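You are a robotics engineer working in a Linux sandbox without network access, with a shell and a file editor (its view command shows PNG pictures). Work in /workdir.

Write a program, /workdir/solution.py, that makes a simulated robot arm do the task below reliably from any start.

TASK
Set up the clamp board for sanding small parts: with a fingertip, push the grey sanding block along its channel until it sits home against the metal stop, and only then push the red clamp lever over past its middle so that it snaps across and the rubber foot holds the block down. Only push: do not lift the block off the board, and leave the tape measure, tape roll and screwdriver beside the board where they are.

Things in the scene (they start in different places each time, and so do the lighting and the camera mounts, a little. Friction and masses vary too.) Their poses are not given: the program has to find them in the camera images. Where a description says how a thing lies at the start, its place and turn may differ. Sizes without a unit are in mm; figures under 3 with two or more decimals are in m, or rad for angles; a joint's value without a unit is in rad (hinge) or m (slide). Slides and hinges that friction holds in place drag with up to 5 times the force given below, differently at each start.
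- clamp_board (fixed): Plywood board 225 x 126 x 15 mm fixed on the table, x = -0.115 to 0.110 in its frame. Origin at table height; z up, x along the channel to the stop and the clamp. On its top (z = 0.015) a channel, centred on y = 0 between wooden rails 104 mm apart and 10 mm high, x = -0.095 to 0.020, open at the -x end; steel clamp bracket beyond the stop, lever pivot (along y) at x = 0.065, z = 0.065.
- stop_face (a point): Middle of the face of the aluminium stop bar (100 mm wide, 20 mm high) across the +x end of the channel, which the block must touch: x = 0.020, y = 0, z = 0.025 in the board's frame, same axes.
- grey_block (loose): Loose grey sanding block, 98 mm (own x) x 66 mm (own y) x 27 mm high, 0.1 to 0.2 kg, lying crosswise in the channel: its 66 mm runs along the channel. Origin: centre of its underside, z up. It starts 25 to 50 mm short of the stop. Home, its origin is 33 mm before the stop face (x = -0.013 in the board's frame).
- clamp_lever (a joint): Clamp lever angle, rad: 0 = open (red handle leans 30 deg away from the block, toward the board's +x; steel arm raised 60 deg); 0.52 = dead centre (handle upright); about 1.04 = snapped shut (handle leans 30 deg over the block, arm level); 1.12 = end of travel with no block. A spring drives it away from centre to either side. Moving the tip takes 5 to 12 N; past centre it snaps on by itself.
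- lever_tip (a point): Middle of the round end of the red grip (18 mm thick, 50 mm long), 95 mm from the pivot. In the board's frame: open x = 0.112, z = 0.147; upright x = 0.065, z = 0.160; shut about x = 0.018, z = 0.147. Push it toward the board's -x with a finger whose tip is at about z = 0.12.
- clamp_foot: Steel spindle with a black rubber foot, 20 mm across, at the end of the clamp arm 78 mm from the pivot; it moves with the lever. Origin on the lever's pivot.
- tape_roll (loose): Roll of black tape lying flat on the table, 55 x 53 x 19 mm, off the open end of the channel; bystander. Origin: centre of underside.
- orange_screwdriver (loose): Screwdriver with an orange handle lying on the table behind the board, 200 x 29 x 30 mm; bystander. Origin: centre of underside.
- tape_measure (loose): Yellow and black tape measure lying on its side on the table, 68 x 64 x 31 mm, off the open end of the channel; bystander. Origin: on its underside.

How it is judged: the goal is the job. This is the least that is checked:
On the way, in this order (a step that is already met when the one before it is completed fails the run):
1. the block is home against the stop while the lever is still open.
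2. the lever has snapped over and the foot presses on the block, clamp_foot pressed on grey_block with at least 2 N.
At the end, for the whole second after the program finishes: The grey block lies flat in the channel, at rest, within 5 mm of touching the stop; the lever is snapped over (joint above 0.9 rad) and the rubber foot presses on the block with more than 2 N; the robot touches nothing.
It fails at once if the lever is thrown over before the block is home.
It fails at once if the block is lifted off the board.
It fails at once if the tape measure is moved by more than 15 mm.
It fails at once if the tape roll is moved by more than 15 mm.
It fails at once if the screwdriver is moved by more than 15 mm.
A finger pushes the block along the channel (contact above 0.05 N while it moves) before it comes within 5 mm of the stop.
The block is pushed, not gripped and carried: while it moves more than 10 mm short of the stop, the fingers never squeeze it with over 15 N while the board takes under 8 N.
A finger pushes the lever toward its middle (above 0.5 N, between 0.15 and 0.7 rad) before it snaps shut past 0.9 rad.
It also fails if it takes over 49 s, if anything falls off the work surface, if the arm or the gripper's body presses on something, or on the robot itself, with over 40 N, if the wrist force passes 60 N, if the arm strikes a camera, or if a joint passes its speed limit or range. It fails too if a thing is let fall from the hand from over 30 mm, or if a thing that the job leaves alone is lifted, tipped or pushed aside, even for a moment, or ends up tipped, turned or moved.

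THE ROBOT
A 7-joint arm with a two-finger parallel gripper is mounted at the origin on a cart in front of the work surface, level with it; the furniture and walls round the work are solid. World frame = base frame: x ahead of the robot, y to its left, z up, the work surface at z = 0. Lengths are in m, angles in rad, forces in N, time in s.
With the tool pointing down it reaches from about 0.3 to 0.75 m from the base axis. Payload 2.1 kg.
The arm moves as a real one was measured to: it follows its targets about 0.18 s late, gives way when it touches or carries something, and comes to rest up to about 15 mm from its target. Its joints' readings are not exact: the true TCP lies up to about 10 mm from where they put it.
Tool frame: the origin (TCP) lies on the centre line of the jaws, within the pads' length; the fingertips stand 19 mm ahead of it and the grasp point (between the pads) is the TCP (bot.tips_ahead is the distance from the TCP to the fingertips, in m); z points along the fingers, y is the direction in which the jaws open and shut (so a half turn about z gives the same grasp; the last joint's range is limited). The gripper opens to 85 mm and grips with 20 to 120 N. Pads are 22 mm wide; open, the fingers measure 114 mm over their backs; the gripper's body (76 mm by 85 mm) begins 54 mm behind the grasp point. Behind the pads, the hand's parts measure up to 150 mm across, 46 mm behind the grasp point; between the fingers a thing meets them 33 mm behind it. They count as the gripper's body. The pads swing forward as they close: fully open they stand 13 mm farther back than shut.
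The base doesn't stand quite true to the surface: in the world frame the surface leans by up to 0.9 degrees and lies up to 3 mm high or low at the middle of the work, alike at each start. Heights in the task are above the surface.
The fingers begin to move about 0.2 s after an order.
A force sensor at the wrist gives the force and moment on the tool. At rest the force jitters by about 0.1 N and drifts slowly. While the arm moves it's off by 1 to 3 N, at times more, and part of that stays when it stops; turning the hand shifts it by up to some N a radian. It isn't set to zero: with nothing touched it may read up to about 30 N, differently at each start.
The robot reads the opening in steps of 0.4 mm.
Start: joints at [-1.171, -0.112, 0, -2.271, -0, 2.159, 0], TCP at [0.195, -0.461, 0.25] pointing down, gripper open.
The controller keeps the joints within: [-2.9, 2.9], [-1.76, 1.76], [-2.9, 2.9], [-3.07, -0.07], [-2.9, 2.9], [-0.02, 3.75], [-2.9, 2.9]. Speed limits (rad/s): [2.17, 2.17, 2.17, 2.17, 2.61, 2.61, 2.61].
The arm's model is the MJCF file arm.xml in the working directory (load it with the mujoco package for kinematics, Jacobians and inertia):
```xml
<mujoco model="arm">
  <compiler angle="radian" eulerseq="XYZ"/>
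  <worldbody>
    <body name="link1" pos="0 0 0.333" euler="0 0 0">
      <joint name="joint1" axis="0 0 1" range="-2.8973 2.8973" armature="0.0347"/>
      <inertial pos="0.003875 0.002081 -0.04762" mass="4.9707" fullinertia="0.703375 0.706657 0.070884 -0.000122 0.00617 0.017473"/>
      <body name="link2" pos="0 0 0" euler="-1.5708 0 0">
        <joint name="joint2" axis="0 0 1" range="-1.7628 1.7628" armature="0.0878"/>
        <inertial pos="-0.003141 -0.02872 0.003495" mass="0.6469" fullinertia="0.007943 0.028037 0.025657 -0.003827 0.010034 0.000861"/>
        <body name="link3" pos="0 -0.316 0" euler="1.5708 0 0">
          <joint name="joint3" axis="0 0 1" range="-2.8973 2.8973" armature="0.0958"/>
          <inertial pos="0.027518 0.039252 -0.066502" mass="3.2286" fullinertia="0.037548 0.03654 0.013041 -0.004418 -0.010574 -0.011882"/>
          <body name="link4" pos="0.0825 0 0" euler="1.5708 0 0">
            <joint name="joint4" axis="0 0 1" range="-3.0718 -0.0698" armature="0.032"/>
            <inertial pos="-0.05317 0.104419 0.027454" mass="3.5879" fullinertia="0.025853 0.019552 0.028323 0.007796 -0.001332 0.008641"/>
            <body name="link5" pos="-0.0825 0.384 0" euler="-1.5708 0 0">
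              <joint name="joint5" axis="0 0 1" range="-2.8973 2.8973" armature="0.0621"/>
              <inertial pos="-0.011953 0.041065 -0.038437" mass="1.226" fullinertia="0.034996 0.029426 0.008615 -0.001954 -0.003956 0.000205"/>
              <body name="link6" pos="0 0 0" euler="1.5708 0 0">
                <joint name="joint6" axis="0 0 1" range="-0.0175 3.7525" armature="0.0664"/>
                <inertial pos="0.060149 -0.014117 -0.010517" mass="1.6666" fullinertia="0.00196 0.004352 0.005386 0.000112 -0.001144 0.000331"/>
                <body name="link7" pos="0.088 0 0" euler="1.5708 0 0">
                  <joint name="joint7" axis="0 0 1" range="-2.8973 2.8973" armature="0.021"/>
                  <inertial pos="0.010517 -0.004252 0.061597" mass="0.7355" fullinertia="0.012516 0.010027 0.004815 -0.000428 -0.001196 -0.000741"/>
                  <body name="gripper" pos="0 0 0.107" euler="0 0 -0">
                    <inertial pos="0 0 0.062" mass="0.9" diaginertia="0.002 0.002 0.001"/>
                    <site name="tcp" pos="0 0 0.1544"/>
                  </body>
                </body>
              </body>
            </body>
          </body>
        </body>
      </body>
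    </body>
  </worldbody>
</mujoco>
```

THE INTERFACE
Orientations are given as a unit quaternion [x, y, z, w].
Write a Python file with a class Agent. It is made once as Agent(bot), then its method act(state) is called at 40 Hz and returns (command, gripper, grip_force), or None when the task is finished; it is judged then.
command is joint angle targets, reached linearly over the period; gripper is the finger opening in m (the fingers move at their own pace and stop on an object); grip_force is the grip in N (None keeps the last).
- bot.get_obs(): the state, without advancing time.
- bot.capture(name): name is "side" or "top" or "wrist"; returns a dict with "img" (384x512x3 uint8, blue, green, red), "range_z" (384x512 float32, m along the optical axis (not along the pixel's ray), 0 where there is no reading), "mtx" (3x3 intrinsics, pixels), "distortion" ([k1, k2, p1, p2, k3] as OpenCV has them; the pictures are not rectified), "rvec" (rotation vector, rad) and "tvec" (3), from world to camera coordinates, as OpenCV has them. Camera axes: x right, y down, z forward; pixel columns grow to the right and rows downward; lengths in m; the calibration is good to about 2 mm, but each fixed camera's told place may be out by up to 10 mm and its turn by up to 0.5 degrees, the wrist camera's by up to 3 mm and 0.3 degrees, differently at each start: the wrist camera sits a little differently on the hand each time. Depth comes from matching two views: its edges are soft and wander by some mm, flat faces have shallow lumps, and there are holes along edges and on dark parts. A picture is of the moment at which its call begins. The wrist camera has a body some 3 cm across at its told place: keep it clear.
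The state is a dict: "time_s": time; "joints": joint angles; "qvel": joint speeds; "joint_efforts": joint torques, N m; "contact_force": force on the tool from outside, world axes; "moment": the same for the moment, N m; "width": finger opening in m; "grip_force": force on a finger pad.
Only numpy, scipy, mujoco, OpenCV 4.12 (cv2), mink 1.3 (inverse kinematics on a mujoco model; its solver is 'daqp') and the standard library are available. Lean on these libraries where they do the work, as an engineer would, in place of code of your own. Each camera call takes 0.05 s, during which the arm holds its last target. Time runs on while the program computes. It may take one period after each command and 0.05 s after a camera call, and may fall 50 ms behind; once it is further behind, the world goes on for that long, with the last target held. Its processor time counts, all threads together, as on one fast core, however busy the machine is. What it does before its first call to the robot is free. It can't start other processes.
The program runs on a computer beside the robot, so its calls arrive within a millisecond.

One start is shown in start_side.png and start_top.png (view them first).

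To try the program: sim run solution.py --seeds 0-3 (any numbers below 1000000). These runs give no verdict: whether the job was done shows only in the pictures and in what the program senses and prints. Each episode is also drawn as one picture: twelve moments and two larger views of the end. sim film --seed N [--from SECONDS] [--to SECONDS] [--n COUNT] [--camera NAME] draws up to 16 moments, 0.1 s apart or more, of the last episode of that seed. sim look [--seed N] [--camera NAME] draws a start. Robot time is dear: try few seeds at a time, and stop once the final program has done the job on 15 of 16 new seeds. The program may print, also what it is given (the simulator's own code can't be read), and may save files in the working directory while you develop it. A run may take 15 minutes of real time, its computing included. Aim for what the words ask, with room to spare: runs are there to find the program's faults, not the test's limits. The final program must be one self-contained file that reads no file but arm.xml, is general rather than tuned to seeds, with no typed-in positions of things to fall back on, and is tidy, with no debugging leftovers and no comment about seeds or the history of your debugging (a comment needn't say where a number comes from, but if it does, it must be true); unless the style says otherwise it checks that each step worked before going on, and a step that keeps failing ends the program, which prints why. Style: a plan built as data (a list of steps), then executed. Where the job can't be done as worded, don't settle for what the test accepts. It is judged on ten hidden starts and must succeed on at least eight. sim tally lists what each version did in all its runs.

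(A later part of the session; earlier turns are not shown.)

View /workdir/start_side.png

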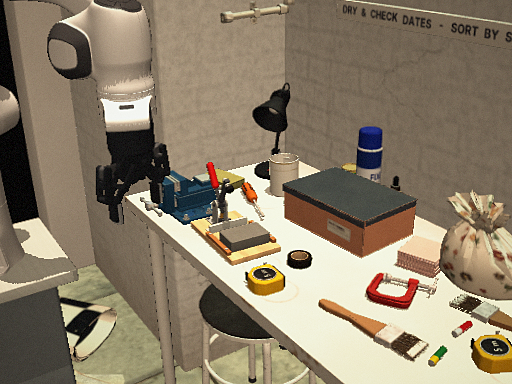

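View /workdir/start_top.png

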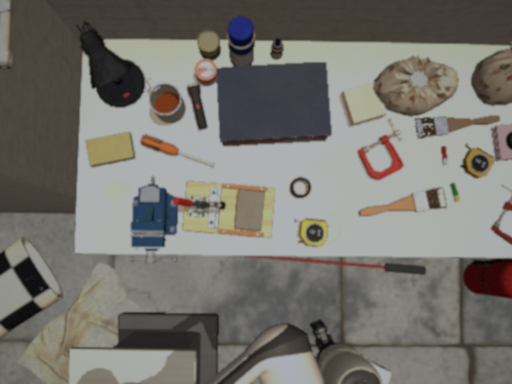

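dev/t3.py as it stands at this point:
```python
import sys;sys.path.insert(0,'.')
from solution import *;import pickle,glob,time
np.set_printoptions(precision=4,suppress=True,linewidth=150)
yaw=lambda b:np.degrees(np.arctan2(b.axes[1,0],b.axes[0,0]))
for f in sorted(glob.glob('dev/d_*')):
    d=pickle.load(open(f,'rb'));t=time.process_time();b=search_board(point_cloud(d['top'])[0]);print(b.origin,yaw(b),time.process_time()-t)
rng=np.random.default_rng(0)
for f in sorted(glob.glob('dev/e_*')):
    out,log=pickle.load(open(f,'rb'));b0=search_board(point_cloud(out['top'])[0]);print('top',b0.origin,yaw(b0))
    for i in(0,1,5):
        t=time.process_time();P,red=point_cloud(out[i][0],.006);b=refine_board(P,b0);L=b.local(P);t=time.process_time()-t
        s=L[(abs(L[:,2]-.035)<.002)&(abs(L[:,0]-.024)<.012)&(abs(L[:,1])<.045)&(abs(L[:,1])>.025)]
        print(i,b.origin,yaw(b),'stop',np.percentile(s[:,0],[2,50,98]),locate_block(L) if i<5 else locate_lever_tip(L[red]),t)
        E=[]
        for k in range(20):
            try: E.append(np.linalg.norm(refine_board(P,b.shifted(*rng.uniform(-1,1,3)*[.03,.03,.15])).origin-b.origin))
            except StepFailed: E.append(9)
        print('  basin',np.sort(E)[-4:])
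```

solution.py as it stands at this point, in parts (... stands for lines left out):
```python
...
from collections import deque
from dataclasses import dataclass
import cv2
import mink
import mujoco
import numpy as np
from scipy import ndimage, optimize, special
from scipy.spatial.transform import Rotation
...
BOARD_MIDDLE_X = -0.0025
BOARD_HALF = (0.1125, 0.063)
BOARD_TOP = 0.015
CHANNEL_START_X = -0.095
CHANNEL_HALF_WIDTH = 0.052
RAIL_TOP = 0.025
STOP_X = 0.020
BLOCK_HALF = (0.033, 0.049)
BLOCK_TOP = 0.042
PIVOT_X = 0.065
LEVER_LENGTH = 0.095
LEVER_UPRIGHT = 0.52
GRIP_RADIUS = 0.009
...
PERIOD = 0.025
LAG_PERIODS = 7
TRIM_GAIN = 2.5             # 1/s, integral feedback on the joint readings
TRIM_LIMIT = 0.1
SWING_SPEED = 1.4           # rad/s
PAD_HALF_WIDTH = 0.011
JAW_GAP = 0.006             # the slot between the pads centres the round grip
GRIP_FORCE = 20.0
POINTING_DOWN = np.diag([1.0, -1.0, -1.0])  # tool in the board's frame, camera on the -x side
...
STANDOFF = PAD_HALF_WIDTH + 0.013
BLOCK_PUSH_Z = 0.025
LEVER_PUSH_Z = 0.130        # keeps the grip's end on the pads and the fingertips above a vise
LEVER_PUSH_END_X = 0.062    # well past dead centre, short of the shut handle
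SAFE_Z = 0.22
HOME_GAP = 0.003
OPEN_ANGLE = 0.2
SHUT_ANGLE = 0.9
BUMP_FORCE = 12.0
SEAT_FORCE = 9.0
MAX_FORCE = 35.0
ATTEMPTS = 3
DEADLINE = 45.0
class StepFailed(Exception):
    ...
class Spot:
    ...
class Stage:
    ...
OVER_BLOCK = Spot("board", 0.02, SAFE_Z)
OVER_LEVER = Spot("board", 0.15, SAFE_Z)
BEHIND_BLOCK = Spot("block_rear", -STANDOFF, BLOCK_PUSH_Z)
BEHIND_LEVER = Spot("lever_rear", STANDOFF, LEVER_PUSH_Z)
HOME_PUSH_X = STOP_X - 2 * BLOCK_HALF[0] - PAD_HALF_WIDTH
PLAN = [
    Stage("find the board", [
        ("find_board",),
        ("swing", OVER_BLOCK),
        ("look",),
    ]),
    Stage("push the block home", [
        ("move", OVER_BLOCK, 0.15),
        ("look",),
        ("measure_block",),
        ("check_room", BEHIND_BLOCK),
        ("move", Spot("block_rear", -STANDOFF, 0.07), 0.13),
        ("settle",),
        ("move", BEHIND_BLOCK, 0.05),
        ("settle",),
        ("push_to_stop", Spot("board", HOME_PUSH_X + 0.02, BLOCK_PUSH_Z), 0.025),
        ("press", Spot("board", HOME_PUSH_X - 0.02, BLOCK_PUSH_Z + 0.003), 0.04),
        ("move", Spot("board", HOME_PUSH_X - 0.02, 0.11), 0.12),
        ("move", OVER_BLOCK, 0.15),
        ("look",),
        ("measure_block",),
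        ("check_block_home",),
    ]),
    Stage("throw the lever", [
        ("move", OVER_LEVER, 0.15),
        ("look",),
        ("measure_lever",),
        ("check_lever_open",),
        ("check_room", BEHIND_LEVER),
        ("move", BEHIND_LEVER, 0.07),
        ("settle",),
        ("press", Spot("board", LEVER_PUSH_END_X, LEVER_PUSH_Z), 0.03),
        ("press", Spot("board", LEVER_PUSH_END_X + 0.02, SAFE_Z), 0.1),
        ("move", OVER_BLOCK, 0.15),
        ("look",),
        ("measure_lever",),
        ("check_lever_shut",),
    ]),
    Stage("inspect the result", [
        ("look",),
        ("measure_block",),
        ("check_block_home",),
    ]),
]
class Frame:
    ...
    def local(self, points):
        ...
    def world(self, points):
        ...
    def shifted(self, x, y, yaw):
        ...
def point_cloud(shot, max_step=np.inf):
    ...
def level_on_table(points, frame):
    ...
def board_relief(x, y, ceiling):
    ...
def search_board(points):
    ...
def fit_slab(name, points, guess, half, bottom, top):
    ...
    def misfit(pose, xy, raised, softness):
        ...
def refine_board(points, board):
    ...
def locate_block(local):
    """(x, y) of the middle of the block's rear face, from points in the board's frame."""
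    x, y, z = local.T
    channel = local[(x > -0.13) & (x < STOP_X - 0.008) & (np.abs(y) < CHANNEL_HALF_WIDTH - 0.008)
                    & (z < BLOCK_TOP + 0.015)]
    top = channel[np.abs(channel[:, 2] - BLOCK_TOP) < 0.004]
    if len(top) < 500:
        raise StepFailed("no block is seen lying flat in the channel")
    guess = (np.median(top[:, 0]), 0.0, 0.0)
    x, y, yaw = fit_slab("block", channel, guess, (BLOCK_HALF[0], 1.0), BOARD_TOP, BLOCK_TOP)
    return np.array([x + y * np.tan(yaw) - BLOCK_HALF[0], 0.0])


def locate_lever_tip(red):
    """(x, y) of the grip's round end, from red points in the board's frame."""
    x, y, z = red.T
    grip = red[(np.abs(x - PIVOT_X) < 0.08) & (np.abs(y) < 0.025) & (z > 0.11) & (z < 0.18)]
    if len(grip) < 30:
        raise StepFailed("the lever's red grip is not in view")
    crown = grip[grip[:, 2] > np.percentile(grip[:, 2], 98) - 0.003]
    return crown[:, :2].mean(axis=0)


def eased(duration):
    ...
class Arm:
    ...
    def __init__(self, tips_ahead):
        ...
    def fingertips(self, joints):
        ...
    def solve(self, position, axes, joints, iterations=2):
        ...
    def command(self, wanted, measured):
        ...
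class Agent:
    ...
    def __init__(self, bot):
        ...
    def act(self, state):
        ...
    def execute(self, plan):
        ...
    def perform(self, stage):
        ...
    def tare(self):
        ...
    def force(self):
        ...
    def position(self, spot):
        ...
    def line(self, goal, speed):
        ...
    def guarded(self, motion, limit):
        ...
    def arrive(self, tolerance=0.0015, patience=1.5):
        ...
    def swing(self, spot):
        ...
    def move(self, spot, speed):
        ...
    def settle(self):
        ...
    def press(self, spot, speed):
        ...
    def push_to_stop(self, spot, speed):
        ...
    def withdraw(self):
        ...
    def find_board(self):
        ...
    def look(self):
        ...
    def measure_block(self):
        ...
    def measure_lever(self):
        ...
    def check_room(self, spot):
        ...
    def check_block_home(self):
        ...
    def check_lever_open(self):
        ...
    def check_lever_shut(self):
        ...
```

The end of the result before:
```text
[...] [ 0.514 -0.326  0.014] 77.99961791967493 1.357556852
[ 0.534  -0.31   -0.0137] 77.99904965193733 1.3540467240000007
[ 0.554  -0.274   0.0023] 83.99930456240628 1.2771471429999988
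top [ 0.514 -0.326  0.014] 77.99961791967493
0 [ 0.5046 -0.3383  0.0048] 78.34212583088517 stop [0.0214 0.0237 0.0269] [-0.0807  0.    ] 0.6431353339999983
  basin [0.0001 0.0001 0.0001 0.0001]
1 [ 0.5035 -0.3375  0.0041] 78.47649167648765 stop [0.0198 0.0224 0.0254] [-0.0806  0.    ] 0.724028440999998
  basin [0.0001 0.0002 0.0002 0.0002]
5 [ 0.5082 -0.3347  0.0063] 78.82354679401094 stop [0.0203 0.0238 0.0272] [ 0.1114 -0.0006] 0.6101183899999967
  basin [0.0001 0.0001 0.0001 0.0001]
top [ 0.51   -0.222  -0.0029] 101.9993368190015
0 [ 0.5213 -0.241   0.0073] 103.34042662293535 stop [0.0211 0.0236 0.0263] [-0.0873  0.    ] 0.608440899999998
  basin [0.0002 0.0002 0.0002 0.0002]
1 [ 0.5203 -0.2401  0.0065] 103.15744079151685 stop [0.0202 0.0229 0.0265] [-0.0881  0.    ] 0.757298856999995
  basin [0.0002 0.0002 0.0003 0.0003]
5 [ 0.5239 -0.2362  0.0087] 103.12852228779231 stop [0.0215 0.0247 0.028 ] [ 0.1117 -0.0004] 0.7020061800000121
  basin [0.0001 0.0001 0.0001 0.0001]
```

```bash
cd /workdir; python - <<'E'
s=open('solution.py').read()
a=s.index("    channel = local[(x > -0.13)");b=s.index("def locate_lever_tip")
s=s[:a]+'''    channel = local[(x > -0.13) & (x < STOP_X - 0.008) & (np.abs(y) < BOARD_HALF[1])
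                    & (z < BLOCK_TOP + 0.015)]
    top = channel[np.abs(channel[:, 2] - BLOCK_TOP) < 0.004]
    if len(top) < 500:
        raise StepFailed("no block is seen lying flat in the channel")
    guess = (np.median(top[:, 0]), 0.0, 0.0)
    x, y, _ = fit_slab("block", channel, guess, BLOCK_HALF, RAIL_TOP, BLOCK_TOP)
    return np.array([x - BLOCK_HALF[0], y])


'''+s[b:]
open('solution.py','w').write(s)
E
python dev/t3.py | tail -14; OPENBLAS_NUM_THREADS=1 python dev/t3.py | grep -v basin
cat > dev/log.py <<'E'

import pickle,time
_A=Agent
class Agent(_A):
    def __init__(s,bot):
        super().__init__(bot);s.L=[];s.cur='';s.shots=[];s.pk=0
    def perform(s,stage):
        for st in stage.steps:
            s.cur=st[0];s.pk=0;t=s.state['time_s']
            yield from super().perform(Stage('',[st]))
            if st[0] in('measure_block','measure_lever'): print('   ',st[0],np.round(s.block_gap,4),s.lever_angle,{k:v.round(4) for k,v in s.anchors.items()})
            elif s.board is not None and st[0][:5]!='check': print(f"{t:5.1f} {st[0]:12s}",(1000*s.board.local(s.arm.fingertips(s.state['joints']))).round(1),'pk',round(s.pk,1))
    def act(s,st):
        r=super().act(st);s.pk=max(s.pk,np.linalg.norm(s.force()))
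        if s.board is not None: s.L.append((st['time_s'],s.cur,s.board.local(s.arm.fingertips(st['joints'])),s.board.local(s.arm.fingertips(s.wanted)),s.force()@s.board.axes,st['width']))
        if r is None: pickle.dump(s.L,open(f'dev/l_{time.time_ns()}.pkl','wb'))
        return r
E
cat solution.py dev/log.py > dev/logged.py; sim run dev/logged.py --seeds 1-2
```

```text
top [ 0.514 -0.326  0.014] 77.99961791967493
0 [ 0.5046 -0.3383  0.0048] 78.34212583088517 stop [0.0214 0.0237 0.0269] [-0.0805  0.0007] 0.6933950289999995
  basin [0.0001 0.0001 0.0001 0.0001]
1 [ 0.5035 -0.3375  0.0041] 78.47649167648765 stop [0.0198 0.0224 0.0254] [-0.0805  0.0005] 0.652809641000001
  basin [0.0001 0.0002 0.0002 0.0002]
5 [ 0.5082 -0.3347  0.0063] 78.82354679401094 stop [0.0203 0.0238 0.0272] [ 0.1114 -0.0006] 0.6600516729999981
  basin [0.0001 0.0001 0.0001 0.0001]
top [ 0.51   -0.222  -0.0029] 101.9993368190015
0 [ 0.5213 -0.241   0.0073] 103.34042662293535 stop [0.0211 0.0236 0.0263] [-0.0873  0.0001] 0.743261259999997
  basin [0.0002 0.0002 0.0002 0.0002]
1 [ 0.5203 -0.2401  0.0065] 103.15744079151685 stop [0.0202 0.0229 0.0265] [-0.088   0.0002] 0.8437585250000055
  basin [0.0002 0.0002 0.0003 0.0003]
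5 [ 0.5239 -0.2362  0.0087] 103.12852228779231 stop [0.0215 0.0247 0.028 ] [ 0.1117 -0.0004] 0.8077801569999963
  basin [0.0001 0.0001 0.0001 0.0001]
[ 0.514  -0.298   0.0081] 78.00031705937711 1.1890656500000003
[ 0.51   -0.222  -0.0029] 101.9993368190015 1.1825174489999997
[ 0.53   -0.322   0.0135] 71.9991332013415 1.3517602709999998
[ 0.514 -0.326  0.014] 77.99961791967493 1.3307613619999996
[ 0.534  -0.31   -0.0137] 77.99904965193733 1.356384984
[ 0.554  -0.274   0.0023] 83.99930456240628 1.383538786
top [ 0.514 -0.326  0.014] 77.99961791967493
0 [ 0.5046 -0.3383  0.0048] 78.34212583088517 stop [0.0214 0.0237 0.0269] [-0.0805  0.0007] 0.24684995000000143
1 [ 0.5035 -0.3375  0.0041] 78.47649167648765 stop [0.0198 0.0224 0.0254] [-0.0805  0.0005] 0.2170745150000002
5 [ 0.5082 -0.3347  0.0063] 78.82354679401094 stop [0.0203 0.0238 0.0272] [ 0.1114 -0.0006] 0.18289430000000095
top [ 0.51   -0.222  -0.0029] 101.9993368190015
0 [ 0.5213 -0.241   0.0073] 103.34042662293535 stop [0.0211 0.0236 0.0263] [-0.0873  0.0001] 0.2131245049999997
1 [ 0.5203 -0.2401  0.0065] 103.15744079151685 stop [0.0202 0.0229 0.0265] [-0.088   0.0002] 0.24234451799999945
5 [ 0.5239 -0.2362  0.0087] 103.12852228779231 stop [0.0215 0.0247 0.028 ] [ 0.1117 -0.0004] 0.26046885599999925
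seed 1: ran (28.33 s, 0.26 s of it while the program computed)
  peaks (forces smoothed over 0.04 s; joint_speed as a share of its limit): {'wrist_N': 11.69, 'joint_speed': 0.56}
  printed:
      0.0 find_board   [-164.4  358.7  234.9] pk 0
      0.0 swing        [ 21.6  -2.  219.4] pk 7.8
      2.7 look         [3.860e+01 2.000e-01 2.097e+02] pk 7.2
      3.1 move         [ 35.6   1.5 210. ] pk 0.4
      3.3 look         [ 19.   -2.  222.3] pk 1.5
        measure_block 0.0419 None {'board': array([0., 0.]), 'block_rear': array([-0.0879,  0.0002])}
      3.6 move         [-113.3    1.1   64.9] pk 2.1
      5.2 settle       [-111.9    0.4   70.1] pk 0.7
      6.7 move         [-107.     4.2   26.5] pk 1.2
      7.6 settle       [-112.6   -0.2   23.8] pk 0.7
      9.0 push_to_stop [-53.8   0.4  26.3] pk 8.6
     11.7 press        [-57.2   4.1  28.9] pk 11.9
     12.9 move         [-81.9  -4.5  95.8] pk 1.7
     13.6 move         [ 23.3   0.6 221. ] pk 1.8
     14.6 look         [ 19.9  -0.6 219.4] pk 1.8
        measure_block -0.0006 None {'board': array([0., 0.]), 'block_rear': array([-0.0454,  0.0035])}
     15.8 move         [148.4  -6.  219.2] pk 1.6
     16.7 look         [145.5   0.3 215.9] pk 1.9
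        measure_lever -0.0006 0.02023632340958542 {'board': array([0., 0.]), 'block_rear': array([-0.0454,  0.0035]), 'lever_rear': array([1.195e-01, 1.000e-04])}
     18.1 move         [142.6   1.7 127.5] pk 1.4
     19.4 settle       [142.7  -1.8 130.2] pk 0.6
     20.9 press        [ 58.   -4.4 127.1] pk 11.4
     23.8 press        [ 84.9   3.8 232.2] pk 1.4
     24.9 move         [ 56.2   4.4 226.5] pk 2.1
     25.3 look         [ 23.4  -3.1 223.2] pk 1.5
        measure_lever -0.0006 1.0398303844375352 {'board': array([0., 0.]), 'block_rear': array([-0.0454,  0.0035]), 'lever_rear': array([ 0.0268, -0.0004])}
     26.8 look         [ 24.4  -1.1 222.5] pk 0.1
        measure_block -0.0009 1.0398303844375352 {'board': array([0., 0.]), 'block_rear': array([-0.0451,  0.0035]), 'lever_rear': array([ 0.0268, -0.0004])}
    Done: block -0.9 mm from the stop, lever at 1.04 rad
seed 2: ran (28.48 s, 0.33 s of it while the program computed)
  peaks (forces smoothed over 0.04 s; joint_speed as a share of its limit): {'wrist_N': 12.73, 'joint_speed': 0.57}
  printed:
      0.0 find_board   [-195.7  285.2  217.9] pk 0
      0.0 swing        [ 22.4  -2.2 219.1] pk 3.3
      2.4 look         [ 27.4 -12.1 228.5] pk 2.9
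      3.7 move         [ 27.6 -11.7 228.6] pk 0.2
      3.9 look         [ 20.6   2.  219.7] pk 1.2
        measure_block 0.0347 None {'board': array([0., 0.]), 'block_rear': array([-0.0807,  0.0006])}
      4.6 move         [-106.2    2.2   65.9] pk 2.0
      6.1 settle       [-104.9    0.3   69.9] pk 1.2
      7.6 move         [-101.8    6.8   26.9] pk 0.9
      8.5 settle       [-105.2   -0.    23.8] pk 1.4
     10.0 push_to_stop [-54.6   1.3  26.3] pk 8.7
     12.4 press        [-56.9   2.6  31.1] pk 12.8
     13.6 move         [-79.3  -5.9  95.3] pk 1.3
     14.3 move         [ 23.3   1.5 221.8] pk 2.0
     15.3 look         [ 19.5  -0.4 219.9] pk 2.6
        measure_block -0.0005 None {'board': array([0., 0.]), 'block_rear': array([-0.0455,  0.0029])}
     16.6 move         [151.7  -6.3 217.8] pk 2.1
     17.5 look         [146.7   4.2 216.9] pk 2.3
        measure_lever -0.0005 0.011102143057840075 {'board': array([0., 0.]), 'block_rear': array([-0.0455,  0.0029]), 'lever_rear': array([ 0.1203, -0.0004])}
     19.0 move         [143.6   0.  127.9] pk 1.2
     20.3 settle       [143.8  -1.6 129.4] pk 0.7
     21.4 press        [ 61.8  -2.7 128.5] pk 10.9
     24.4 press        [ 84.    3.3 233.3] pk 1.6
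     25.5 move         [ 54.2   6.  224.1] pk 1.7
     25.9 look         [ 21.8  -6.  219.4] pk 2.0
        measure_lever -0.0005 1.0428927980702276 {'board': array([0., 0.]), 'block_rear': array([-0.0455,  0.0029]), 'lever_rear': array([ 0.0266, -0.0001])}
     27.1 look         [ 21.9  -5.9 220. ] pk 0
        measure_block -0.0003 1.0428927980702276 {'board': array([0., 0.]), 'block_rear': array([-0.0457,  0.0034]), 'lever_rear': array([ 0.0266, -0.0001])}
    Done: block -0.3 mm from the stop, lever at 1.04 rad
seed 1 drawn, picture: /workdir/pics/film_10_1.png
seed 2 drawn, picture: /workdir/pics/film_10_2.png
2 run
```

View /workdir/pics/film_10_1.png

```bash
cd /workdir; cat > dev/pl.py <<'E'
import pickle,glob,sys,numpy as np
np.set_printoptions(precision=1,suppress=True,linewidth=150)
L=pickle.load(open(sorted(glob.glob('dev/l_*'))[int(sys.argv[1])],'rb'))
for l in L[::4]:
    if l[2][2]<.16: print(f'{l[0]:5.1f} {l[1]:12s}',l[2]*1e3,(l[2]-l[3])*1e3,l[4],round(l[5],4))
E
python dev/pl.py -1; sim film --seed 1 --from 19.5 --to 25 --n 12 --camera wrist
```

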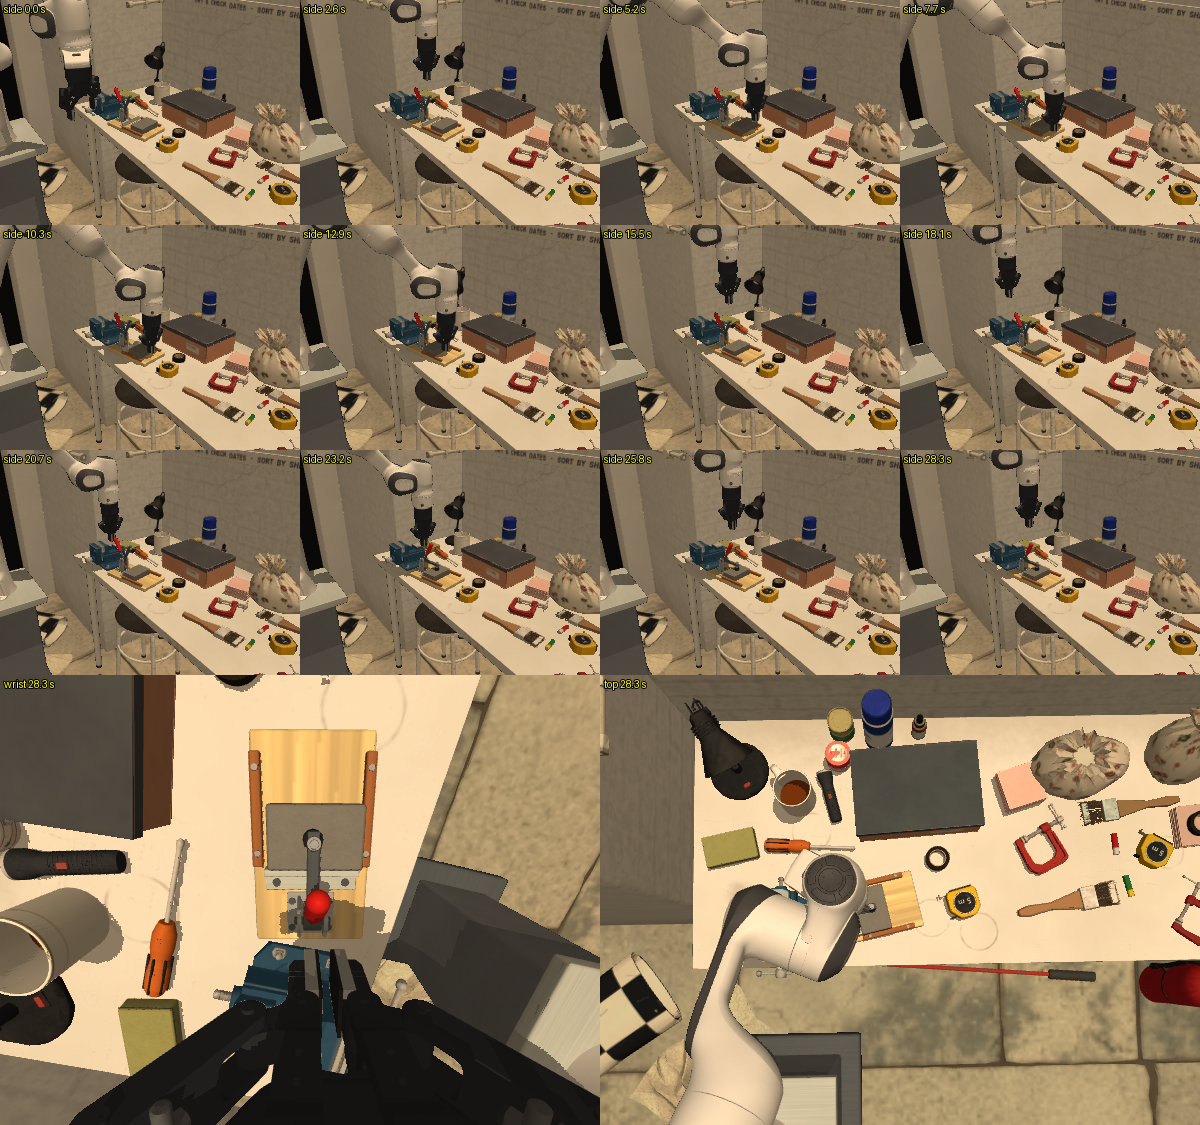

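```text
  5.5 move         [-34.9   9.  151.8] [23.   8.7 25.4] [ 0.3  0.8 -0.4] 0.0061
  5.6 move         [-47.9   9.9 132.6] [21.8  9.5 20.4] [ 0.3  1.7 -0.3] 0.0061
  5.7 move         [-60.9   9.5 115.5] [19.6  9.  16.2] [ 0.1  0.1 -0.8] 0.0061
  5.8 move         [-73.4   8.1 100.7] [16.3  7.6 12.7] [-0.7 -0.9 -0.2] 0.0061
  5.9 move         [-85.    6.4  88.1] [12.1  5.8  8.9] [-0.8 -0.5 -0.8] 0.0061
  6.0 move         [-95.1   4.6  77.4] [7.2 4.  4.5] [-1.1 -0.1 -0.8] 0.0061
  6.1 move         [-103.1    3.    69.1] [ 1.5  2.4 -1.1] [-0.7  0.4 -0.1] 0.0061
  6.2 settle       [-108.5    1.5   63.4] [-3.8  0.8 -6.6] [-0.5 -0.1 -0.7] 0.0061
  6.3 settle       [-111.    -0.1   61.2] [-6.3 -0.8 -8.8] [-0.9 -0.2 -0.8] 0.0061
  6.4 settle       [-111.    -2.1   61.9] [-6.3 -2.7 -8.1] [-0.3  0.  -0.7] 0.0061
  6.5 settle       [-110.2   -4.3   63.2] [-5.5 -5.  -6.8] [-0.2 -0.1 -0.2] 0.0061
  6.6 settle       [-109.5   -5.6   63.9] [-4.8 -6.2 -6.1] [-0.4 -0.5 -0.3] 0.0061
  6.7 settle       [-109.2   -6.1   64.5] [-4.4 -6.7 -5.5] [-0.3  0.1 -0.6] 0.0061
  6.8 settle       [-109.4   -6.5   65.7] [-4.7 -7.1 -4.3] [-0.1 -0.5 -0.7] 0.0061
  6.9 settle       [-109.7   -7.    67.2] [-5.  -7.7 -2.8] [-0.1 -0.5 -0.1] 0.0061
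  7.0 settle       [-110.    -7.5   68.7] [-5.3 -8.1 -1.3] [-0.2 -0.2 -0. ] 0.0061
  7.1 settle       [-109.9   -7.2   69.7] [-5.1 -7.8 -0.3] [-0.3 -0.2 -0.2] 0.0061
  7.2 settle       [-109.1   -5.9   70. ] [-4.3 -6.5  0. ] [-0.3 -0.4 -0. ] 0.0061
  7.3 settle       [-108.    -4.1   70. ] [-3.2 -4.7  0. ] [-0.4 -0.1  0. ] 0.0061
  7.4 settle       [-106.9   -2.3   69.9] [-2.1 -2.9 -0.1] [-0.1 -0.  -0.3] 0.0061
  7.5 settle       [-105.9   -0.8   69.9] [-1.2 -1.5 -0.1] [-0.4 -0.2 -0.2] 0.0061
  7.6 settle       [-105.1    0.1   69.9] [-0.4 -0.5 -0.1] [-0.4 -0.3 -0.2] 0.0061
  7.7 move         [-104.5    0.6   70. ] [0.3 0.  1.4] [-0.   0.  -0.1] 0.0061
  7.8 move         [-104.     0.9   69.9] [0.7 0.3 5.3] [-0.   0.3 -0.4] 0.0061
  7.9 move         [-103.5    1.5   69.2] [ 1.3  0.8 10.4] [-0.3  0.2 -0.2] 0.0061
  8.0 move         [-102.5    3.    67.7] [ 2.2  2.4 15.7] [-0.2  0.3  0.1] 0.0061
  8.1 move         [-101.3    5.4   65.1] [ 3.4  4.8 20.3] [0.3 0.3 0.6] 0.0061
  8.2 move         [-100.5    7.4   60.2] [ 4.2  6.8 22.4] [0.1 0.1 0.8] 0.0061
  8.3 move         [-100.8    7.6   52.5] [ 3.9  6.9 20.8] [0.2 0.5 0.3] 0.0061
  8.4 move         [-101.3    7.2   42.3] [ 3.4  6.5 15.1] [0.3 0.3 0.1] 0.0061
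  8.5 move         [-101.7    6.9   31.7] [3.1 6.3 6.6] [-0.1 -0.7 -0.5] 0.0061
  8.6 settle       [-101.8    6.8   22.9] [ 2.9  6.2 -2.1] [ 0.1 -0.2 -1. ] 0.0061
  8.7 settle       [-101.9    6.8   17.7] [ 2.8  6.2 -7.3] [ 0.2 -0.1 -1.2] 0.0061
  8.8 settle       [-102.3    6.2   16.8] [ 2.5  5.6 -8.2] [ 0.2  0.1 -1.2] 0.0061
  8.9 settle       [-103.5    4.1   18.6] [ 1.3  3.5 -6.4] [-0.   0.4 -0.3] 0.0061
  9.0 settle       [-104.9    1.5   20.9] [-0.2  0.9 -4.1] [ 0.1  0.4 -0.3] 0.0061
  9.1 settle       [-106.1   -0.5   22.6] [-1.3 -1.1 -2.4] [ 0.1  0.4 -0.2] 0.0061
  9.2 settle       [-106.7   -1.6   23.6] [-2.  -2.3 -1.4] [-0.1  0.1 -0.5] 0.0061
  9.3 settle       [-106.9   -2.1   24.1] [-2.2 -2.7 -0.9] [ 0.1  0.1 -0.5] 0.0061
  9.4 settle       [-106.9   -2.2   24.1] [-2.2 -2.9 -0.9] [ 0.1  0.2 -0.3] 0.0061
  9.5 settle       [-106.7   -2.2   24.1] [-2.  -2.9 -0.9] [ 0.3  0.3 -0.2] 0.0061
  9.6 settle       [-106.4   -1.8   23.9] [-1.7 -2.4 -1.1] [-0.1  0.1 -0.3] 0.0061
  9.7 settle       [-105.9   -1.2   23.7] [-1.2 -1.8 -1.3] [ 0.   0.  -0.2] 0.0061
  9.8 settle       [-105.6   -0.6   23.6] [-0.8 -1.3 -1.4] [-0.   0.1 -0.3] 0.0061
  9.9 settle       [-105.3   -0.3   23.6] [-0.6 -0.9 -1.4] [ 0.2  0.2 -0.4] 0.0061
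 10.0 settle       [-105.2   -0.1   23.7] [-0.5 -0.7 -1.3] [-0.   0.2 -0.4] 0.0061
 10.1 push_to_stop [-105.1    0.    23.8] [-0.7 -0.6 -1.2] [ 0.1 -0.   0.2] 0.0061
 10.2 push_to_stop [-105.1    0.1   23.9] [-1.4 -0.5 -1.1] [-0.  -0.1 -0. ] 0.0061
 10.3 push_to_stop [-104.9    0.1   23.9] [-2.5 -0.5 -1.1] [-0.1 -0.1 -0. ] 0.0061
 10.4 push_to_stop [-104.5   -0.2   23.9] [-3.7 -0.8 -1.1] [-0.  -0.1  0. ] 0.0061
 10.5 push_to_stop [-103.5   -0.8   23.9] [-4.8 -1.3 -1.1] [-0.1  0.1  0.1] 0.0061
 10.6 push_to_stop [-102.2   -1.6   23.9] [-5.8 -2.1 -1.1] [-0.  -0.1  0. ] 0.0061
 10.7 push_to_stop [-100.4   -2.7   23.9] [-6.7 -3.2 -1.1] [ 0.1 -0.2 -0.3] 0.0061
 10.8 push_to_stop [-98.2  -3.9  24. ] [-7.6 -4.4 -1. ] [ 0.2 -0.1  0.1] 0.0061
 10.9 push_to_stop [-95.8  -5.   24.2] [-8.3 -5.5 -0.8] [-0.4  0.   0.3] 0.0061
 11.0 push_to_stop [-92.4  -4.8  24.3] [-8.3 -5.3 -0.7] [-0.2 -0.3  0.4] 0.0061
 11.1 push_to_stop [-88.4  -3.6  24.4] [-7.8 -4.  -0.6] [-0.6 -0.4  0.4] 0.0061
 11.2 push_to_stop [-84.1  -1.8  24.7] [-7.2 -2.2 -0.3] [-0.2 -0.1  0.1] 0.0061
 11.3 push_to_stop [-79.7  -0.1  25.3] [-6.5 -0.4  0.3] [-0.4 -0.3  0.2] 0.0061
 11.4 push_to_stop [-75.3   1.2  25.9] [-5.8  0.9  0.9] [-0.9 -0.1 -0.3] 0.0061
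 11.5 push_to_stop [-71.1   1.7  26.1] [-5.4  1.4  1.1] [-0.3 -0.5  0.3] 0.0061
 11.6 push_to_stop [-67.2   1.6  26.2] [-5.1  1.4  1.2] [-0.5 -0.6  0.2] 0.0061
 11.7 push_to_stop [-63.5   1.5  26.3] [-5.   1.3  1.3] [-0.4 -0.1  0.3] 0.0061
 11.8 push_to_stop [-59.9   1.5  26.3] [-4.8  1.3  1.3] [-0.3 -0.4  1. ] 0.0061
 11.9 push_to_stop [-56.5   1.5  26.2] [-4.6  1.3  1.2] [-0.9 -0.4  1. ] 0.0061
 12.0 push_to_stop [-55.    1.5  26.1] [-6.1  1.4  1.1] [-3.1  0.1  1.1] 0.0061
 12.1 push_to_stop [-54.9   1.4  26.2] [-8.9  1.3  1.2] [-3.6 -0.2  0.6] 0.0061
 12.2 push_to_stop [-54.8   1.4  26.2] [-11.3   1.3   1.2] [-4.9 -0.1  0.4] 0.0061
 12.3 push_to_stop [-54.7   1.4  26.2] [-13.3   1.3   1.2] [-6.7 -0.   0.5] 0.0061
 12.4 push_to_stop [-54.6   1.3  26.3] [-15.    1.3   1.3] [-8.3  0.2  0.4] 0.0061
 12.5 press        [-54.5   1.3  26.3] [-14.9   1.3   1.3] [-10.3   0.4   0.4] 0.0061
 12.6 press        [-54.4   1.3  26.4] [-12.3   1.3   1.1] [-12.    0.5   0.2] 0.0061
 12.7 press        [-54.4   1.3  26.4] [-8.1  1.3  0.8] [-12.8   0.7   0.1] 0.0061
 12.8 press        [-54.4   1.3  26.4] [-2.9  1.3  0.4] [-12.8   0.7   0.2] 0.0061
 12.9 press        [-54.4   1.3  26.4] [ 2.8  1.3 -0. ] [-12.6   0.7   0.2] 0.0061
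 13.0 press        [-54.5   1.3  26.4] [ 8.6  1.3 -0.5] [-12.1   0.3   0.1] 0.0061
 13.1 press        [-54.7   1.4  26.4] [13.7  1.4 -0.9] [-10.   -0.5  -0.1] 0.0061
 13.2 press        [-54.8   1.4  26.7] [18.   1.4 -1. ] [-7.6 -0.7 -0.4] 0.0061
 13.3 press        [-55.    1.6  27.8] [20.9  1.6 -0.1] [-5.1 -1.  -0.7] 0.0061
 13.4 press        [-55.2   1.7  29.4] [21.8  1.7  1.4] [-2.8 -1.2 -1. ] 0.0061
 13.5 press        [-55.6   2.1  30.7] [21.4  2.1  2.7] [-0.8 -0.5 -0.4] 0.0061
 13.6 move         [-56.9   2.6  31.1] [20.1  2.6  2.8] [ 0.4 -0.   0.1] 0.0061
 13.7 move         [-60.5   2.4  31. ] [16.5  2.4 -3.9] [ 0.2 -0.4  0.3] 0.0061
 13.8 move         [-65.3   1.9  31. ] [ 11.7   1.9 -17. ] [-0.  -0.  -0.2] 0.0061
 13.9 move         [-70.    1.1  33.8] [  7.    1.1 -30.9] [-0.   0.2 -0.5] 0.0061
 14.0 move         [-74.4  -1.4  40.6] [  2.6  -1.4 -41.3] [ 0.3 -0.  -0.5] 0.0061
 14.1 move         [-77.5  -3.9  53.9] [ -0.5  -3.9 -43.3] [-0.6 -0.3 -0.8] 0.0061
 14.2 move         [-78.9  -5.7  73.3] [ -1.9  -5.7 -34.1] [-0.  -1.2  0.3] 0.0061
 14.3 move         [-79.3  -5.9  95.3] [ -2.5  -5.9 -14.9] [0.2 0.2 0.1] 0.0061
 14.4 move         [-79.2  -5.3 114.6] [-6.4 -5.3 -0.1] [ 0.5 -0.7  0.3] 0.0061
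 14.5 move         [-79.   -4.8 126.6] [-14.5  -4.8   2.4] [-0.4 -0.   1.3] 0.0061
 14.6 move         [-76.8  -4.  131.6] [-23.9  -4.   -5.7] [-0.4  0.4  0.5] 0.0061
 14.7 move         [-69.9  -3.2 134.1] [-30.6  -3.2 -18.6] [-0.4  0.2  0.4] 0.0061
 14.8 move         [-57.9  -3.1 139.3] [-33.1  -3.1 -29.8] [-0.5  0.3 -0.2] 0.0061
 14.9 move         [-41.8  -3.6 150.2] [-31.1  -3.6 -35. ] [-0.3  0.2 -1. ] 0.0061
 20.0 move         [143.7  -3.4 157.5] [-1.  -3.3 13.2] [-0.4  0.2 -0.5] 0.0061
 20.1 move         [143.7  -2.2 146.1] [-0.8 -1.9  8.8] [-0.7  0.1  0.3] 0.0061
 20.2 move         [143.7  -1.  136.9] [-0.7 -0.7  4.5] [-0.1 -0.3 -0.1] 0.0061
 20.3 move         [143.6  -0.2 130.2] [-0.7  0.2  0.1] [ 0.2 -0.3 -0.4] 0.0061
 20.4 settle       [143.6   0.2 126.2] [-0.7  0.6 -3.8] [-0.5 -0.3 -0.2] 0.0061
 20.5 settle       [143.5   0.3 124.8] [-0.8  0.8 -5.2] [-0.3 -0.1 -0.1] 0.0061
 20.6 settle       [143.5   0.1 124.9] [-0.8  0.6 -5.1] [-0.3 -0.2  0.2] 0.0061
 20.7 settle       [143.5   0.  124.9] [-0.8  0.5 -5.1] [-0.3 -0.2  0.2] 0.0061
 20.8 settle       [143.5   0.  124.9] [-0.8  0.5 -5.1] [-0.3 -0.1  0.1] 0.0061
 20.9 settle       [143.5   0.  124.9] [-0.8  0.5 -5.1] [-0.4 -0.1  0.2] 0.0061
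 21.0 settle       [143.5  -0.  125. ] [-0.8  0.4 -5. ] [-0.4 -0.3  0.1] 0.0061
 21.1 settle       [143.5  -0.2 125.6] [-0.8  0.2 -4.4] [-0.  -0.2  0.2] 0.0061
 21.2 settle       [143.5  -0.6 126.6] [-0.8 -0.2 -3.4] [-0.3  0.1  0.1] 0.0061
 21.3 settle       [143.6  -1.1 127.8] [-0.7 -0.6 -2.2] [0.  0.3 0.2] 0.0061
 21.4 settle       [143.7  -1.5 128.9] [-0.5 -1.1 -1.1] [-0.1  0.   0.2] 0.0061
 21.5 press        [143.8  -1.8 129.7] [-0.3 -1.3 -0.3] [-0.1 -0.   0. ] 0.0061
 21.6 press        [143.9  -1.9 130.1] [ 0.6 -1.5  0.1] [-0.   0.   0.1] 0.0061
 21.7 press        [143.9  -1.9 130.1] [ 1.9 -1.5  0.1] [-0.   0.1  0.1] 0.0061
 21.8 press        [143.5  -1.9 130.1] [ 3.4 -1.5  0.1] [ 0.  -0.   0.1] 0.0061
 21.9 press        [142.3  -1.7 130.1] [ 4.5 -1.3  0.1] [-0.3 -0.3  0.1] 0.0061
 22.0 press        [140.3  -1.4 130.1] [ 5.3 -1.   0.1] [-0.3 -0.2  0.2] 0.0061
 22.1 press        [137.6  -1.  130.1] [ 5.7 -0.6  0.1] [-0.1 -0.5  0.2] 0.0061
 22.2 press        [134.4  -0.4 130.1] [ 6.  -0.1  0.1] [0.  0.1 0.6] 0.0061
 22.3 press        [130.9   0.2 130. ] [6.3 0.5 0. ] [-0.2 -0.1  0.3] 0.0061
 22.4 press        [130.3   0.4 130.2] [9.7 0.7 0.2] [ 2.8 -0.8  0.1] 0.0061
 22.5 press        [130.    0.5 130.4] [13.6  0.8  0.4] [ 3.3 -1.4 -1.5] 0.0061
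 22.6 press        [129.    0.5 130.8] [16.9  0.8  0.8] [ 4.4 -1.6 -1.2] 0.0061
 22.7 press        [126.5   0.5 132.1] [18.9  0.7  2.1] [ 5.9 -0.6  1. ] 0.0061
 22.8 press        [122.5   0.5 134.2] [19.3  0.7  4.2] [7.  0.9 3.7] 0.0061
 22.9 press        [117.2   0.5 136.6] [18.5  0.7  6.6] [8.  2.2 6.1] 0.0061
 23.0 press        [110.6   0.3 139. ] [16.4  0.5  9. ] [7.5 2.6 7.1] 0.0061
 23.1 press        [102.4   0.2 140.7] [12.5  0.3 10.7] [6.1 1.6 7.1] 0.0061
 23.2 press        [ 93.    0.9 141.2] [ 7.3  1.  11.2] [ 3.3 -1.5  4.8] 0.0061
 23.3 press        [ 83.5   2.7 138.3] [1.8 2.8 8.3] [ 1.5 -1.5  2.3] 0.0061
 23.4 press        [ 75.1   6.3 131.8] [-2.8  6.4  1.8] [ 0.4 -0.4  0.9] 0.0061
 23.5 press        [ 69.4   8.1 125.4] [-5.   8.2 -4.6] [-0.3 -0.  -0.1] 0.0061
 23.6 press        [ 67.1   7.3 121.8] [-4.2  7.3 -8.2] [-0.5 -0.  -0.1] 0.0061
 23.7 press        [ 66.1   5.2 121.3] [-2.4  5.2 -8.7] [ 0.1 -0.2 -0.2] 0.0061
 23.8 press        [ 65.1   2.9 123.2] [-1.   2.9 -6.8] [ 0.3 -0.1  0.3] 0.0061
 23.9 press        [ 64.2   0.4 125.4] [-0.1  0.4 -4.6] [-0.2 -0.1  0.5] 0.0061
 24.0 press        [ 63.5  -1.4 127.1] [ 0.5 -1.4 -2.9] [-0.3  0.3  0.1] 0.0061
 24.1 press        [ 63.1  -2.5 128. ] [ 0.9 -2.5 -2. ] [-0.2 -0.   0.1] 0.0061
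 24.2 press        [ 62.7  -2.9 128.5] [ 0.7 -2.9 -1.5] [ 0.2 -0.2  0.3] 0.0061
 24.3 press        [ 62.3  -2.9 128.5] [ 0.3 -2.9 -1.5] [ 0.  -0.1  0.2] 0.0061
 24.4 press        [ 61.7  -2.7 128.5] [-0.5 -2.7 -2.2] [-0.1  0.1  0.1] 0.0061
 24.5 press        [ 61.2  -2.6 128.5] [-2.2 -2.6 -7.8] [-0.1  0.   0.2] 0.0061
 24.6 press        [ 61.   -2.8 128.9] [ -4.6  -2.8 -17.3] [-0.2 -0.  -0.1] 0.0061
 24.7 press        [ 60.7  -4.  131.7] [ -7.8  -4.  -27.2] [-0.2 -0.1 -0.8] 0.0061
 24.8 press        [ 60.9  -4.7 139.2] [-10.7  -4.7 -34. ] [-0.4 -0.1 -1.5] 0.0061
 24.9 press        [ 62.8  -4.1 152.4] [-12.   -4.1 -35.2] [ 0.4  0.2 -1.1] 0.0061
picture: /workdir/pics/part_0_1.png
```

```bash
cd /workdir; cat > dev/ident.py <<'E'
import pickle,glob,numpy as np,mujoco
from scipy import optimize
np.set_printoptions(precision=3,suppress=True,linewidth=150)
m=mujoco.MjModel.from_xml_path('arm.xml');m.opt.gravity[:]=0;m.opt.timestep=.0025;d=mujoco.MjData(m)
m.dof_solimp[:,:2]=.99,.999;m.dof_solref[:,0]=.005
Kq=np.array([40,30,50,25,35,25,10.]);Dq=np.array([4,6,5,5,3,2,1.]);Kx=np.array([750,750,750,15,15,15.]);Dx=np.array([37,37,37,2,2,2.])
class Plant:
    def __init__(s,p,q):
        s.p=p;m.dof_frictionloss[:]=np.abs(p[:7]);mujoco.mj_resetData(m,d);d.qpos[:]=q;mujoco.mj_forward(m,d);s.h=[q.copy()]*8;s.J=np.zeros((6,7))
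    def step(s,c,F=None):
        p=s.p;s.h=s.h[1:]+[c];J=s.J;mujoco.mj_jacSite(m,d,J[:3],J[3:],0)
        K=np.diag(Kq*p[7])+J.T@((Kx*np.repeat(p[8:10],3))[:,None]*J);D=np.diag(Dq*p[10])+J.T@((Dx*p[11])[:,None]*J)
        for k in range(10):
            u=6+(k+1)/10-abs(p[12]);i=min(int(u),6);c=s.h[i]+(u-i)*(s.h[i+1]-s.h[i])
            d.qfrc_applied[:]=K@(c-d.qpos)-D@d.qvel+(0 if F is None else J[:3].T@F);mujoco.mj_step(m,d)
        return d.qpos.copy()
if __name__=='__main__':
    logs=[pickle.load(open(f,'rb'))[1] for f in sorted(glob.glob('dev/e_*'))]
    for log in logs:
        Q=np.array([l[0]['joints'] for l in log]);C=np.array([l[1] for l in log])
        def res(p):
            P=Plant(p,Q[0]);return (np.array([P.step(c) for c in C[:-1]])-Q[1:]).ravel()
        r=optimize.least_squares(res,[.7]*7+[1,1,1,1,1,.9],diff_step=.02,max_nfev=15)
        print(r.x,np.sqrt((r.fun.reshape(-1,7)**2).mean(0))*1e3)
    np.save('dev/p.npy',r.x)
E
OPENBLAS_NUM_THREADS=1 python dev/ident.py
```

View /workdir/pics/part_0_1.png

```text
[ 0.512  1.044 -0.002  1.207  3.938  0.744  0.559  1.367  0.39   0.702  1.264  0.788  2.684] [3.378 6.608 2.265 3.787 0.227 1.482 1.297]
[0.831 1.122 0.445 1.17  3.542 0.77  0.543 1.462 0.387 0.585 1.314 0.63  3.017] [3.354 6.773 1.614 3.986 0.158 1.397 1.218]
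```

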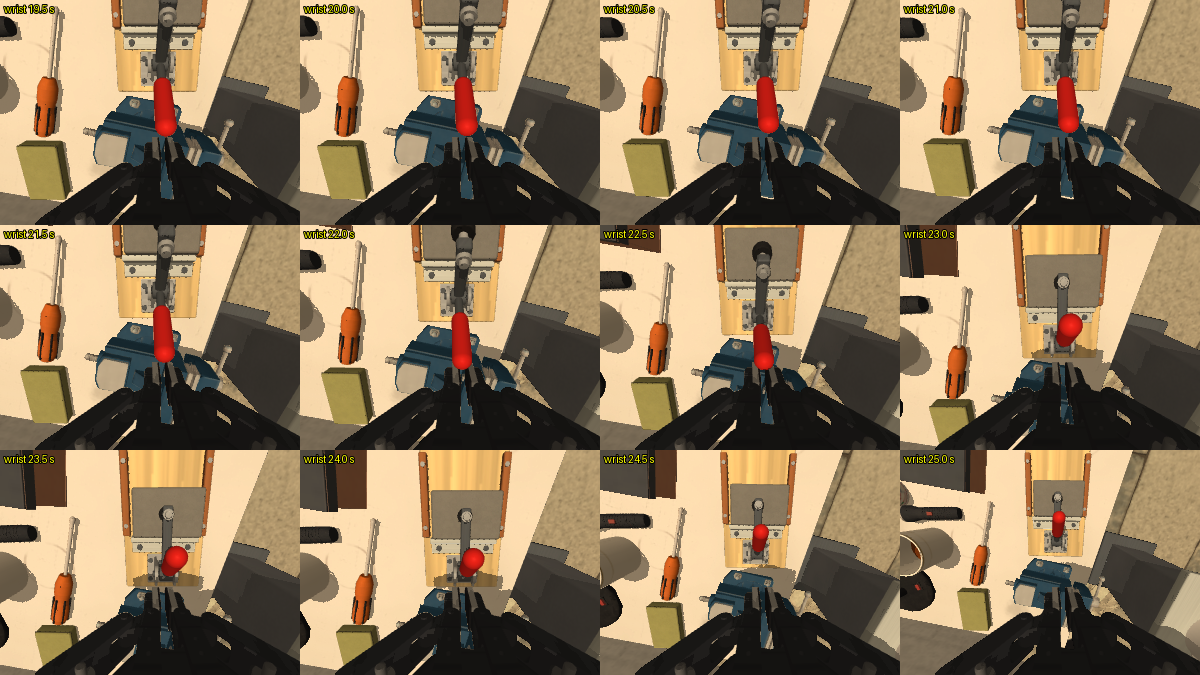

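```bash
cd /workdir; cat > dev/tune.py <<'E'
import sys;sys.path[:0]=['.','dev']
from ident import *;import solution as S
from collections import deque
p=np.load('dev/p.npy');p[4]=.7;p[2]=.6
A=S.Arm(.019);B=S.Frame(np.array([.505,-.338,0]),np.eye(3)).shifted(0,0,1.37);R=B.axes@S.POINTING_DOWN
def traj(vd):
    q=A.solve(B.world(np.array([.02,0,.22])),R,np.array([-.6,.2,0,-1.9,0,2.1,-2.]),30);T=[q];tag=[0]
    for k,(g,v,w) in enumerate([((-.105,0,.07),.1,.8),((-.105,0,.025),vd,.6),((-.057,0,.025),.025,.3),((-.077,0,.028),.04,.3),((-.077,0,.11),.1,0),((.02,0,.22),.13,1),((.15,0,.22),.13,1),((.144,0,.13),vd*1.5,.8),((.062,0,.13),.03,.3)]):
        s=A.fingertips(q);g=B.world(np.array(g))
        for u in S.eased(np.linalg.norm(g-s)/v): q=A.solve(s+u*(g-s),R,q);T.append(q);tag.append(k)
        T+=[q]*int(w*40);tag+=[k]*int(w*40)
    return np.array(T),np.array(tag)
for vd in(.05,.03):
  T,tag=traj(vd)
  for kp,ki,dl,tau in[(0,2.5,7,0),(0,2.5,4,.1),(.5,2.5,4,.1),(1,2.5,4,.1),(1,4,4,.1),(1.5,4,4,.1),(1,1.5,4,.1),(2,4,4,.1),(1,2.5,7,0)]:
    P=Plant(p,T[0]);q=T[0];h=deque([q]*dl,dl);ref=q.copy();tr=np.zeros(7);X=[];E=[]
    for w in T:
        h.append(w);ref=ref+(h[0]-ref)*(.025/(tau+.025));e=ref-q;tr+=ki*.025*e
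        X.append(B.local(A.fingertips(q)));E.append(X[-1]-B.local(A.fingertips(ref)));q=P.step(w+tr+kp*e)
    X=np.array(X)*1e3;E=np.abs(E)*1e3
    print(vd,kp,ki,dl,'minz',X[tag==1,2].min().round(1),X[tag==7,2].min().round(1),*[E[tag==k].max(0).round(1) for k in(0,1,2,7,8)])
E
OPENBLAS_NUM_THREADS=1 python dev/tune.py
```

```text
0.05 0 2.5 7 minz 15.9 122.8 [ 7.3  6.7 11.6] [ 4.6  5.  12.5] [4.8 5.8 6. ] [0.7 4.5 7.8] [1.3 4.4 5. ]
0.05 0 2.5 4 minz 17.3 126.1 [ 6.5  6.5 10.4] [ 2.7  3.7 11.7] [3.9 6.  5.3] [2.5 3.6 6.2] [0.8 3.5 4.6]
0.05 0.5 2.5 4 minz 21.9 127.8 [5.6 4.1 8.8] [2.2 2.1 7.2] [2.8 2.3 2.9] [2.  1.5 8.8] [0.7 2.  3.5]
0.05 1 2.5 4 minz 24.0 125.5 [4.9 3.7 7.7] [1.8 2.5 7.5] [2.3 3.6 2.7] [ 1.5  1.9 11.1] [1.3 0.9 2.6]
0.05 1 4 4 minz 22.4 124.0 [6.7 6.  8.9] [2.1 3.7 7.6] [2.7 2.5 3.8] [1.6 1.9 9.4] [4.6 1.6 1.5]
0.05 1.5 4 4 minz 6.9 -341.5 [24.7 13.7 18.9] [137.4  90.2  19.1] [1047.4  987.2   93.8] [ 713.3 1133.7  915.3] [1103.  1201.3  609.7]
0.05 1 1.5 4 minz 24.7 128.6 [5.  3.8 7.9] [1.3 1.6 6.4] [3.5 1.6 5.1] [2.8 1.8 7.5] [1.5 2.4 1.8]
0.05 2 4 4 minz -265.2 -492.7 [151.3  87.5  74.6] [1270.1 1115.1  510.6] [1257.6 1536.   961. ] [1022.8 1485.4 1079.9] [1067.9 1402.   905.2]
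0.05 1 2.5 7 minz 20.7 122.6 [5.5 4.  8.7] [2.9 3.1 8.5] [2.6 3.4 2.1] [ 2.2  3.  10.8] [1.4 1.6 2.4]
0.03 0 2.5 7 minz 20.8 127.5 [ 7.3  6.7 11.6] [4.6 5.1 8.7] [4.6 6.1 6.5] [1.1 4.9 3.1] [1.8 1.9 4.2]
0.03 0 2.5 4 minz 22.9 128.6 [ 6.5  6.5 10.4] [2.8 3.  7.9] [3.5 5.7 6.7] [2.2 3.6 2.8] [0.9 3.2 3.9]
0.03 0.5 2.5 4 minz 23.5 129.3 [5.6 4.1 8.8] [1.9 1.7 4.9] [1.9 1.6 3.6] [1.5 1.5 5.9] [0.7 3.4 1.7]
0.03 1 2.5 4 minz 22.7 128.1 [4.9 3.7 7.7] [1.8 2.4 4.9] [2.1 3.4 2.1] [1.5 1.3 8. ] [1.6 1.7 2.5]
0.03 1 4 4 minz 20.7 126.8 [6.7 6.  8.9] [2.  2.1 5. ] [2.3 3.3 1.8] [2.2 1.2 6.8] [4.4 1.4 2.4]
0.03 1.5 4 4 minz 9.8 -513.7 [24.7 13.7 18.9] [275.8 233.7  24.3] [1096.4  992.5  151.1] [ 766.6 1542.5  779.7] [1099.3 1123.6  306. ]
0.03 1 1.5 4 minz 23.9 129.7 [5.  3.8 7.9] [1.  1.1 4. ] [3.3 1.4 4.4] [2.4 1.7 4.7] [1.2 3.3 1.1]
0.03 2 4 4 minz -262.1 -370.1 [151.3  87.5  74.6] [1280.9 1474.4  502.1] [1058.6 1480.3 1103.8] [ 986.7 1509.6  897.8] [ 923.1 1523.6 1038.2]
0.03 1 2.5 7 minz 21.3 126.8 [5.5 4.  8.7] [2.9 3.1 6.4] [2.5 3.5 2.7] [2.2 2.1 6.4] [1.3 1.5 2.9]
```

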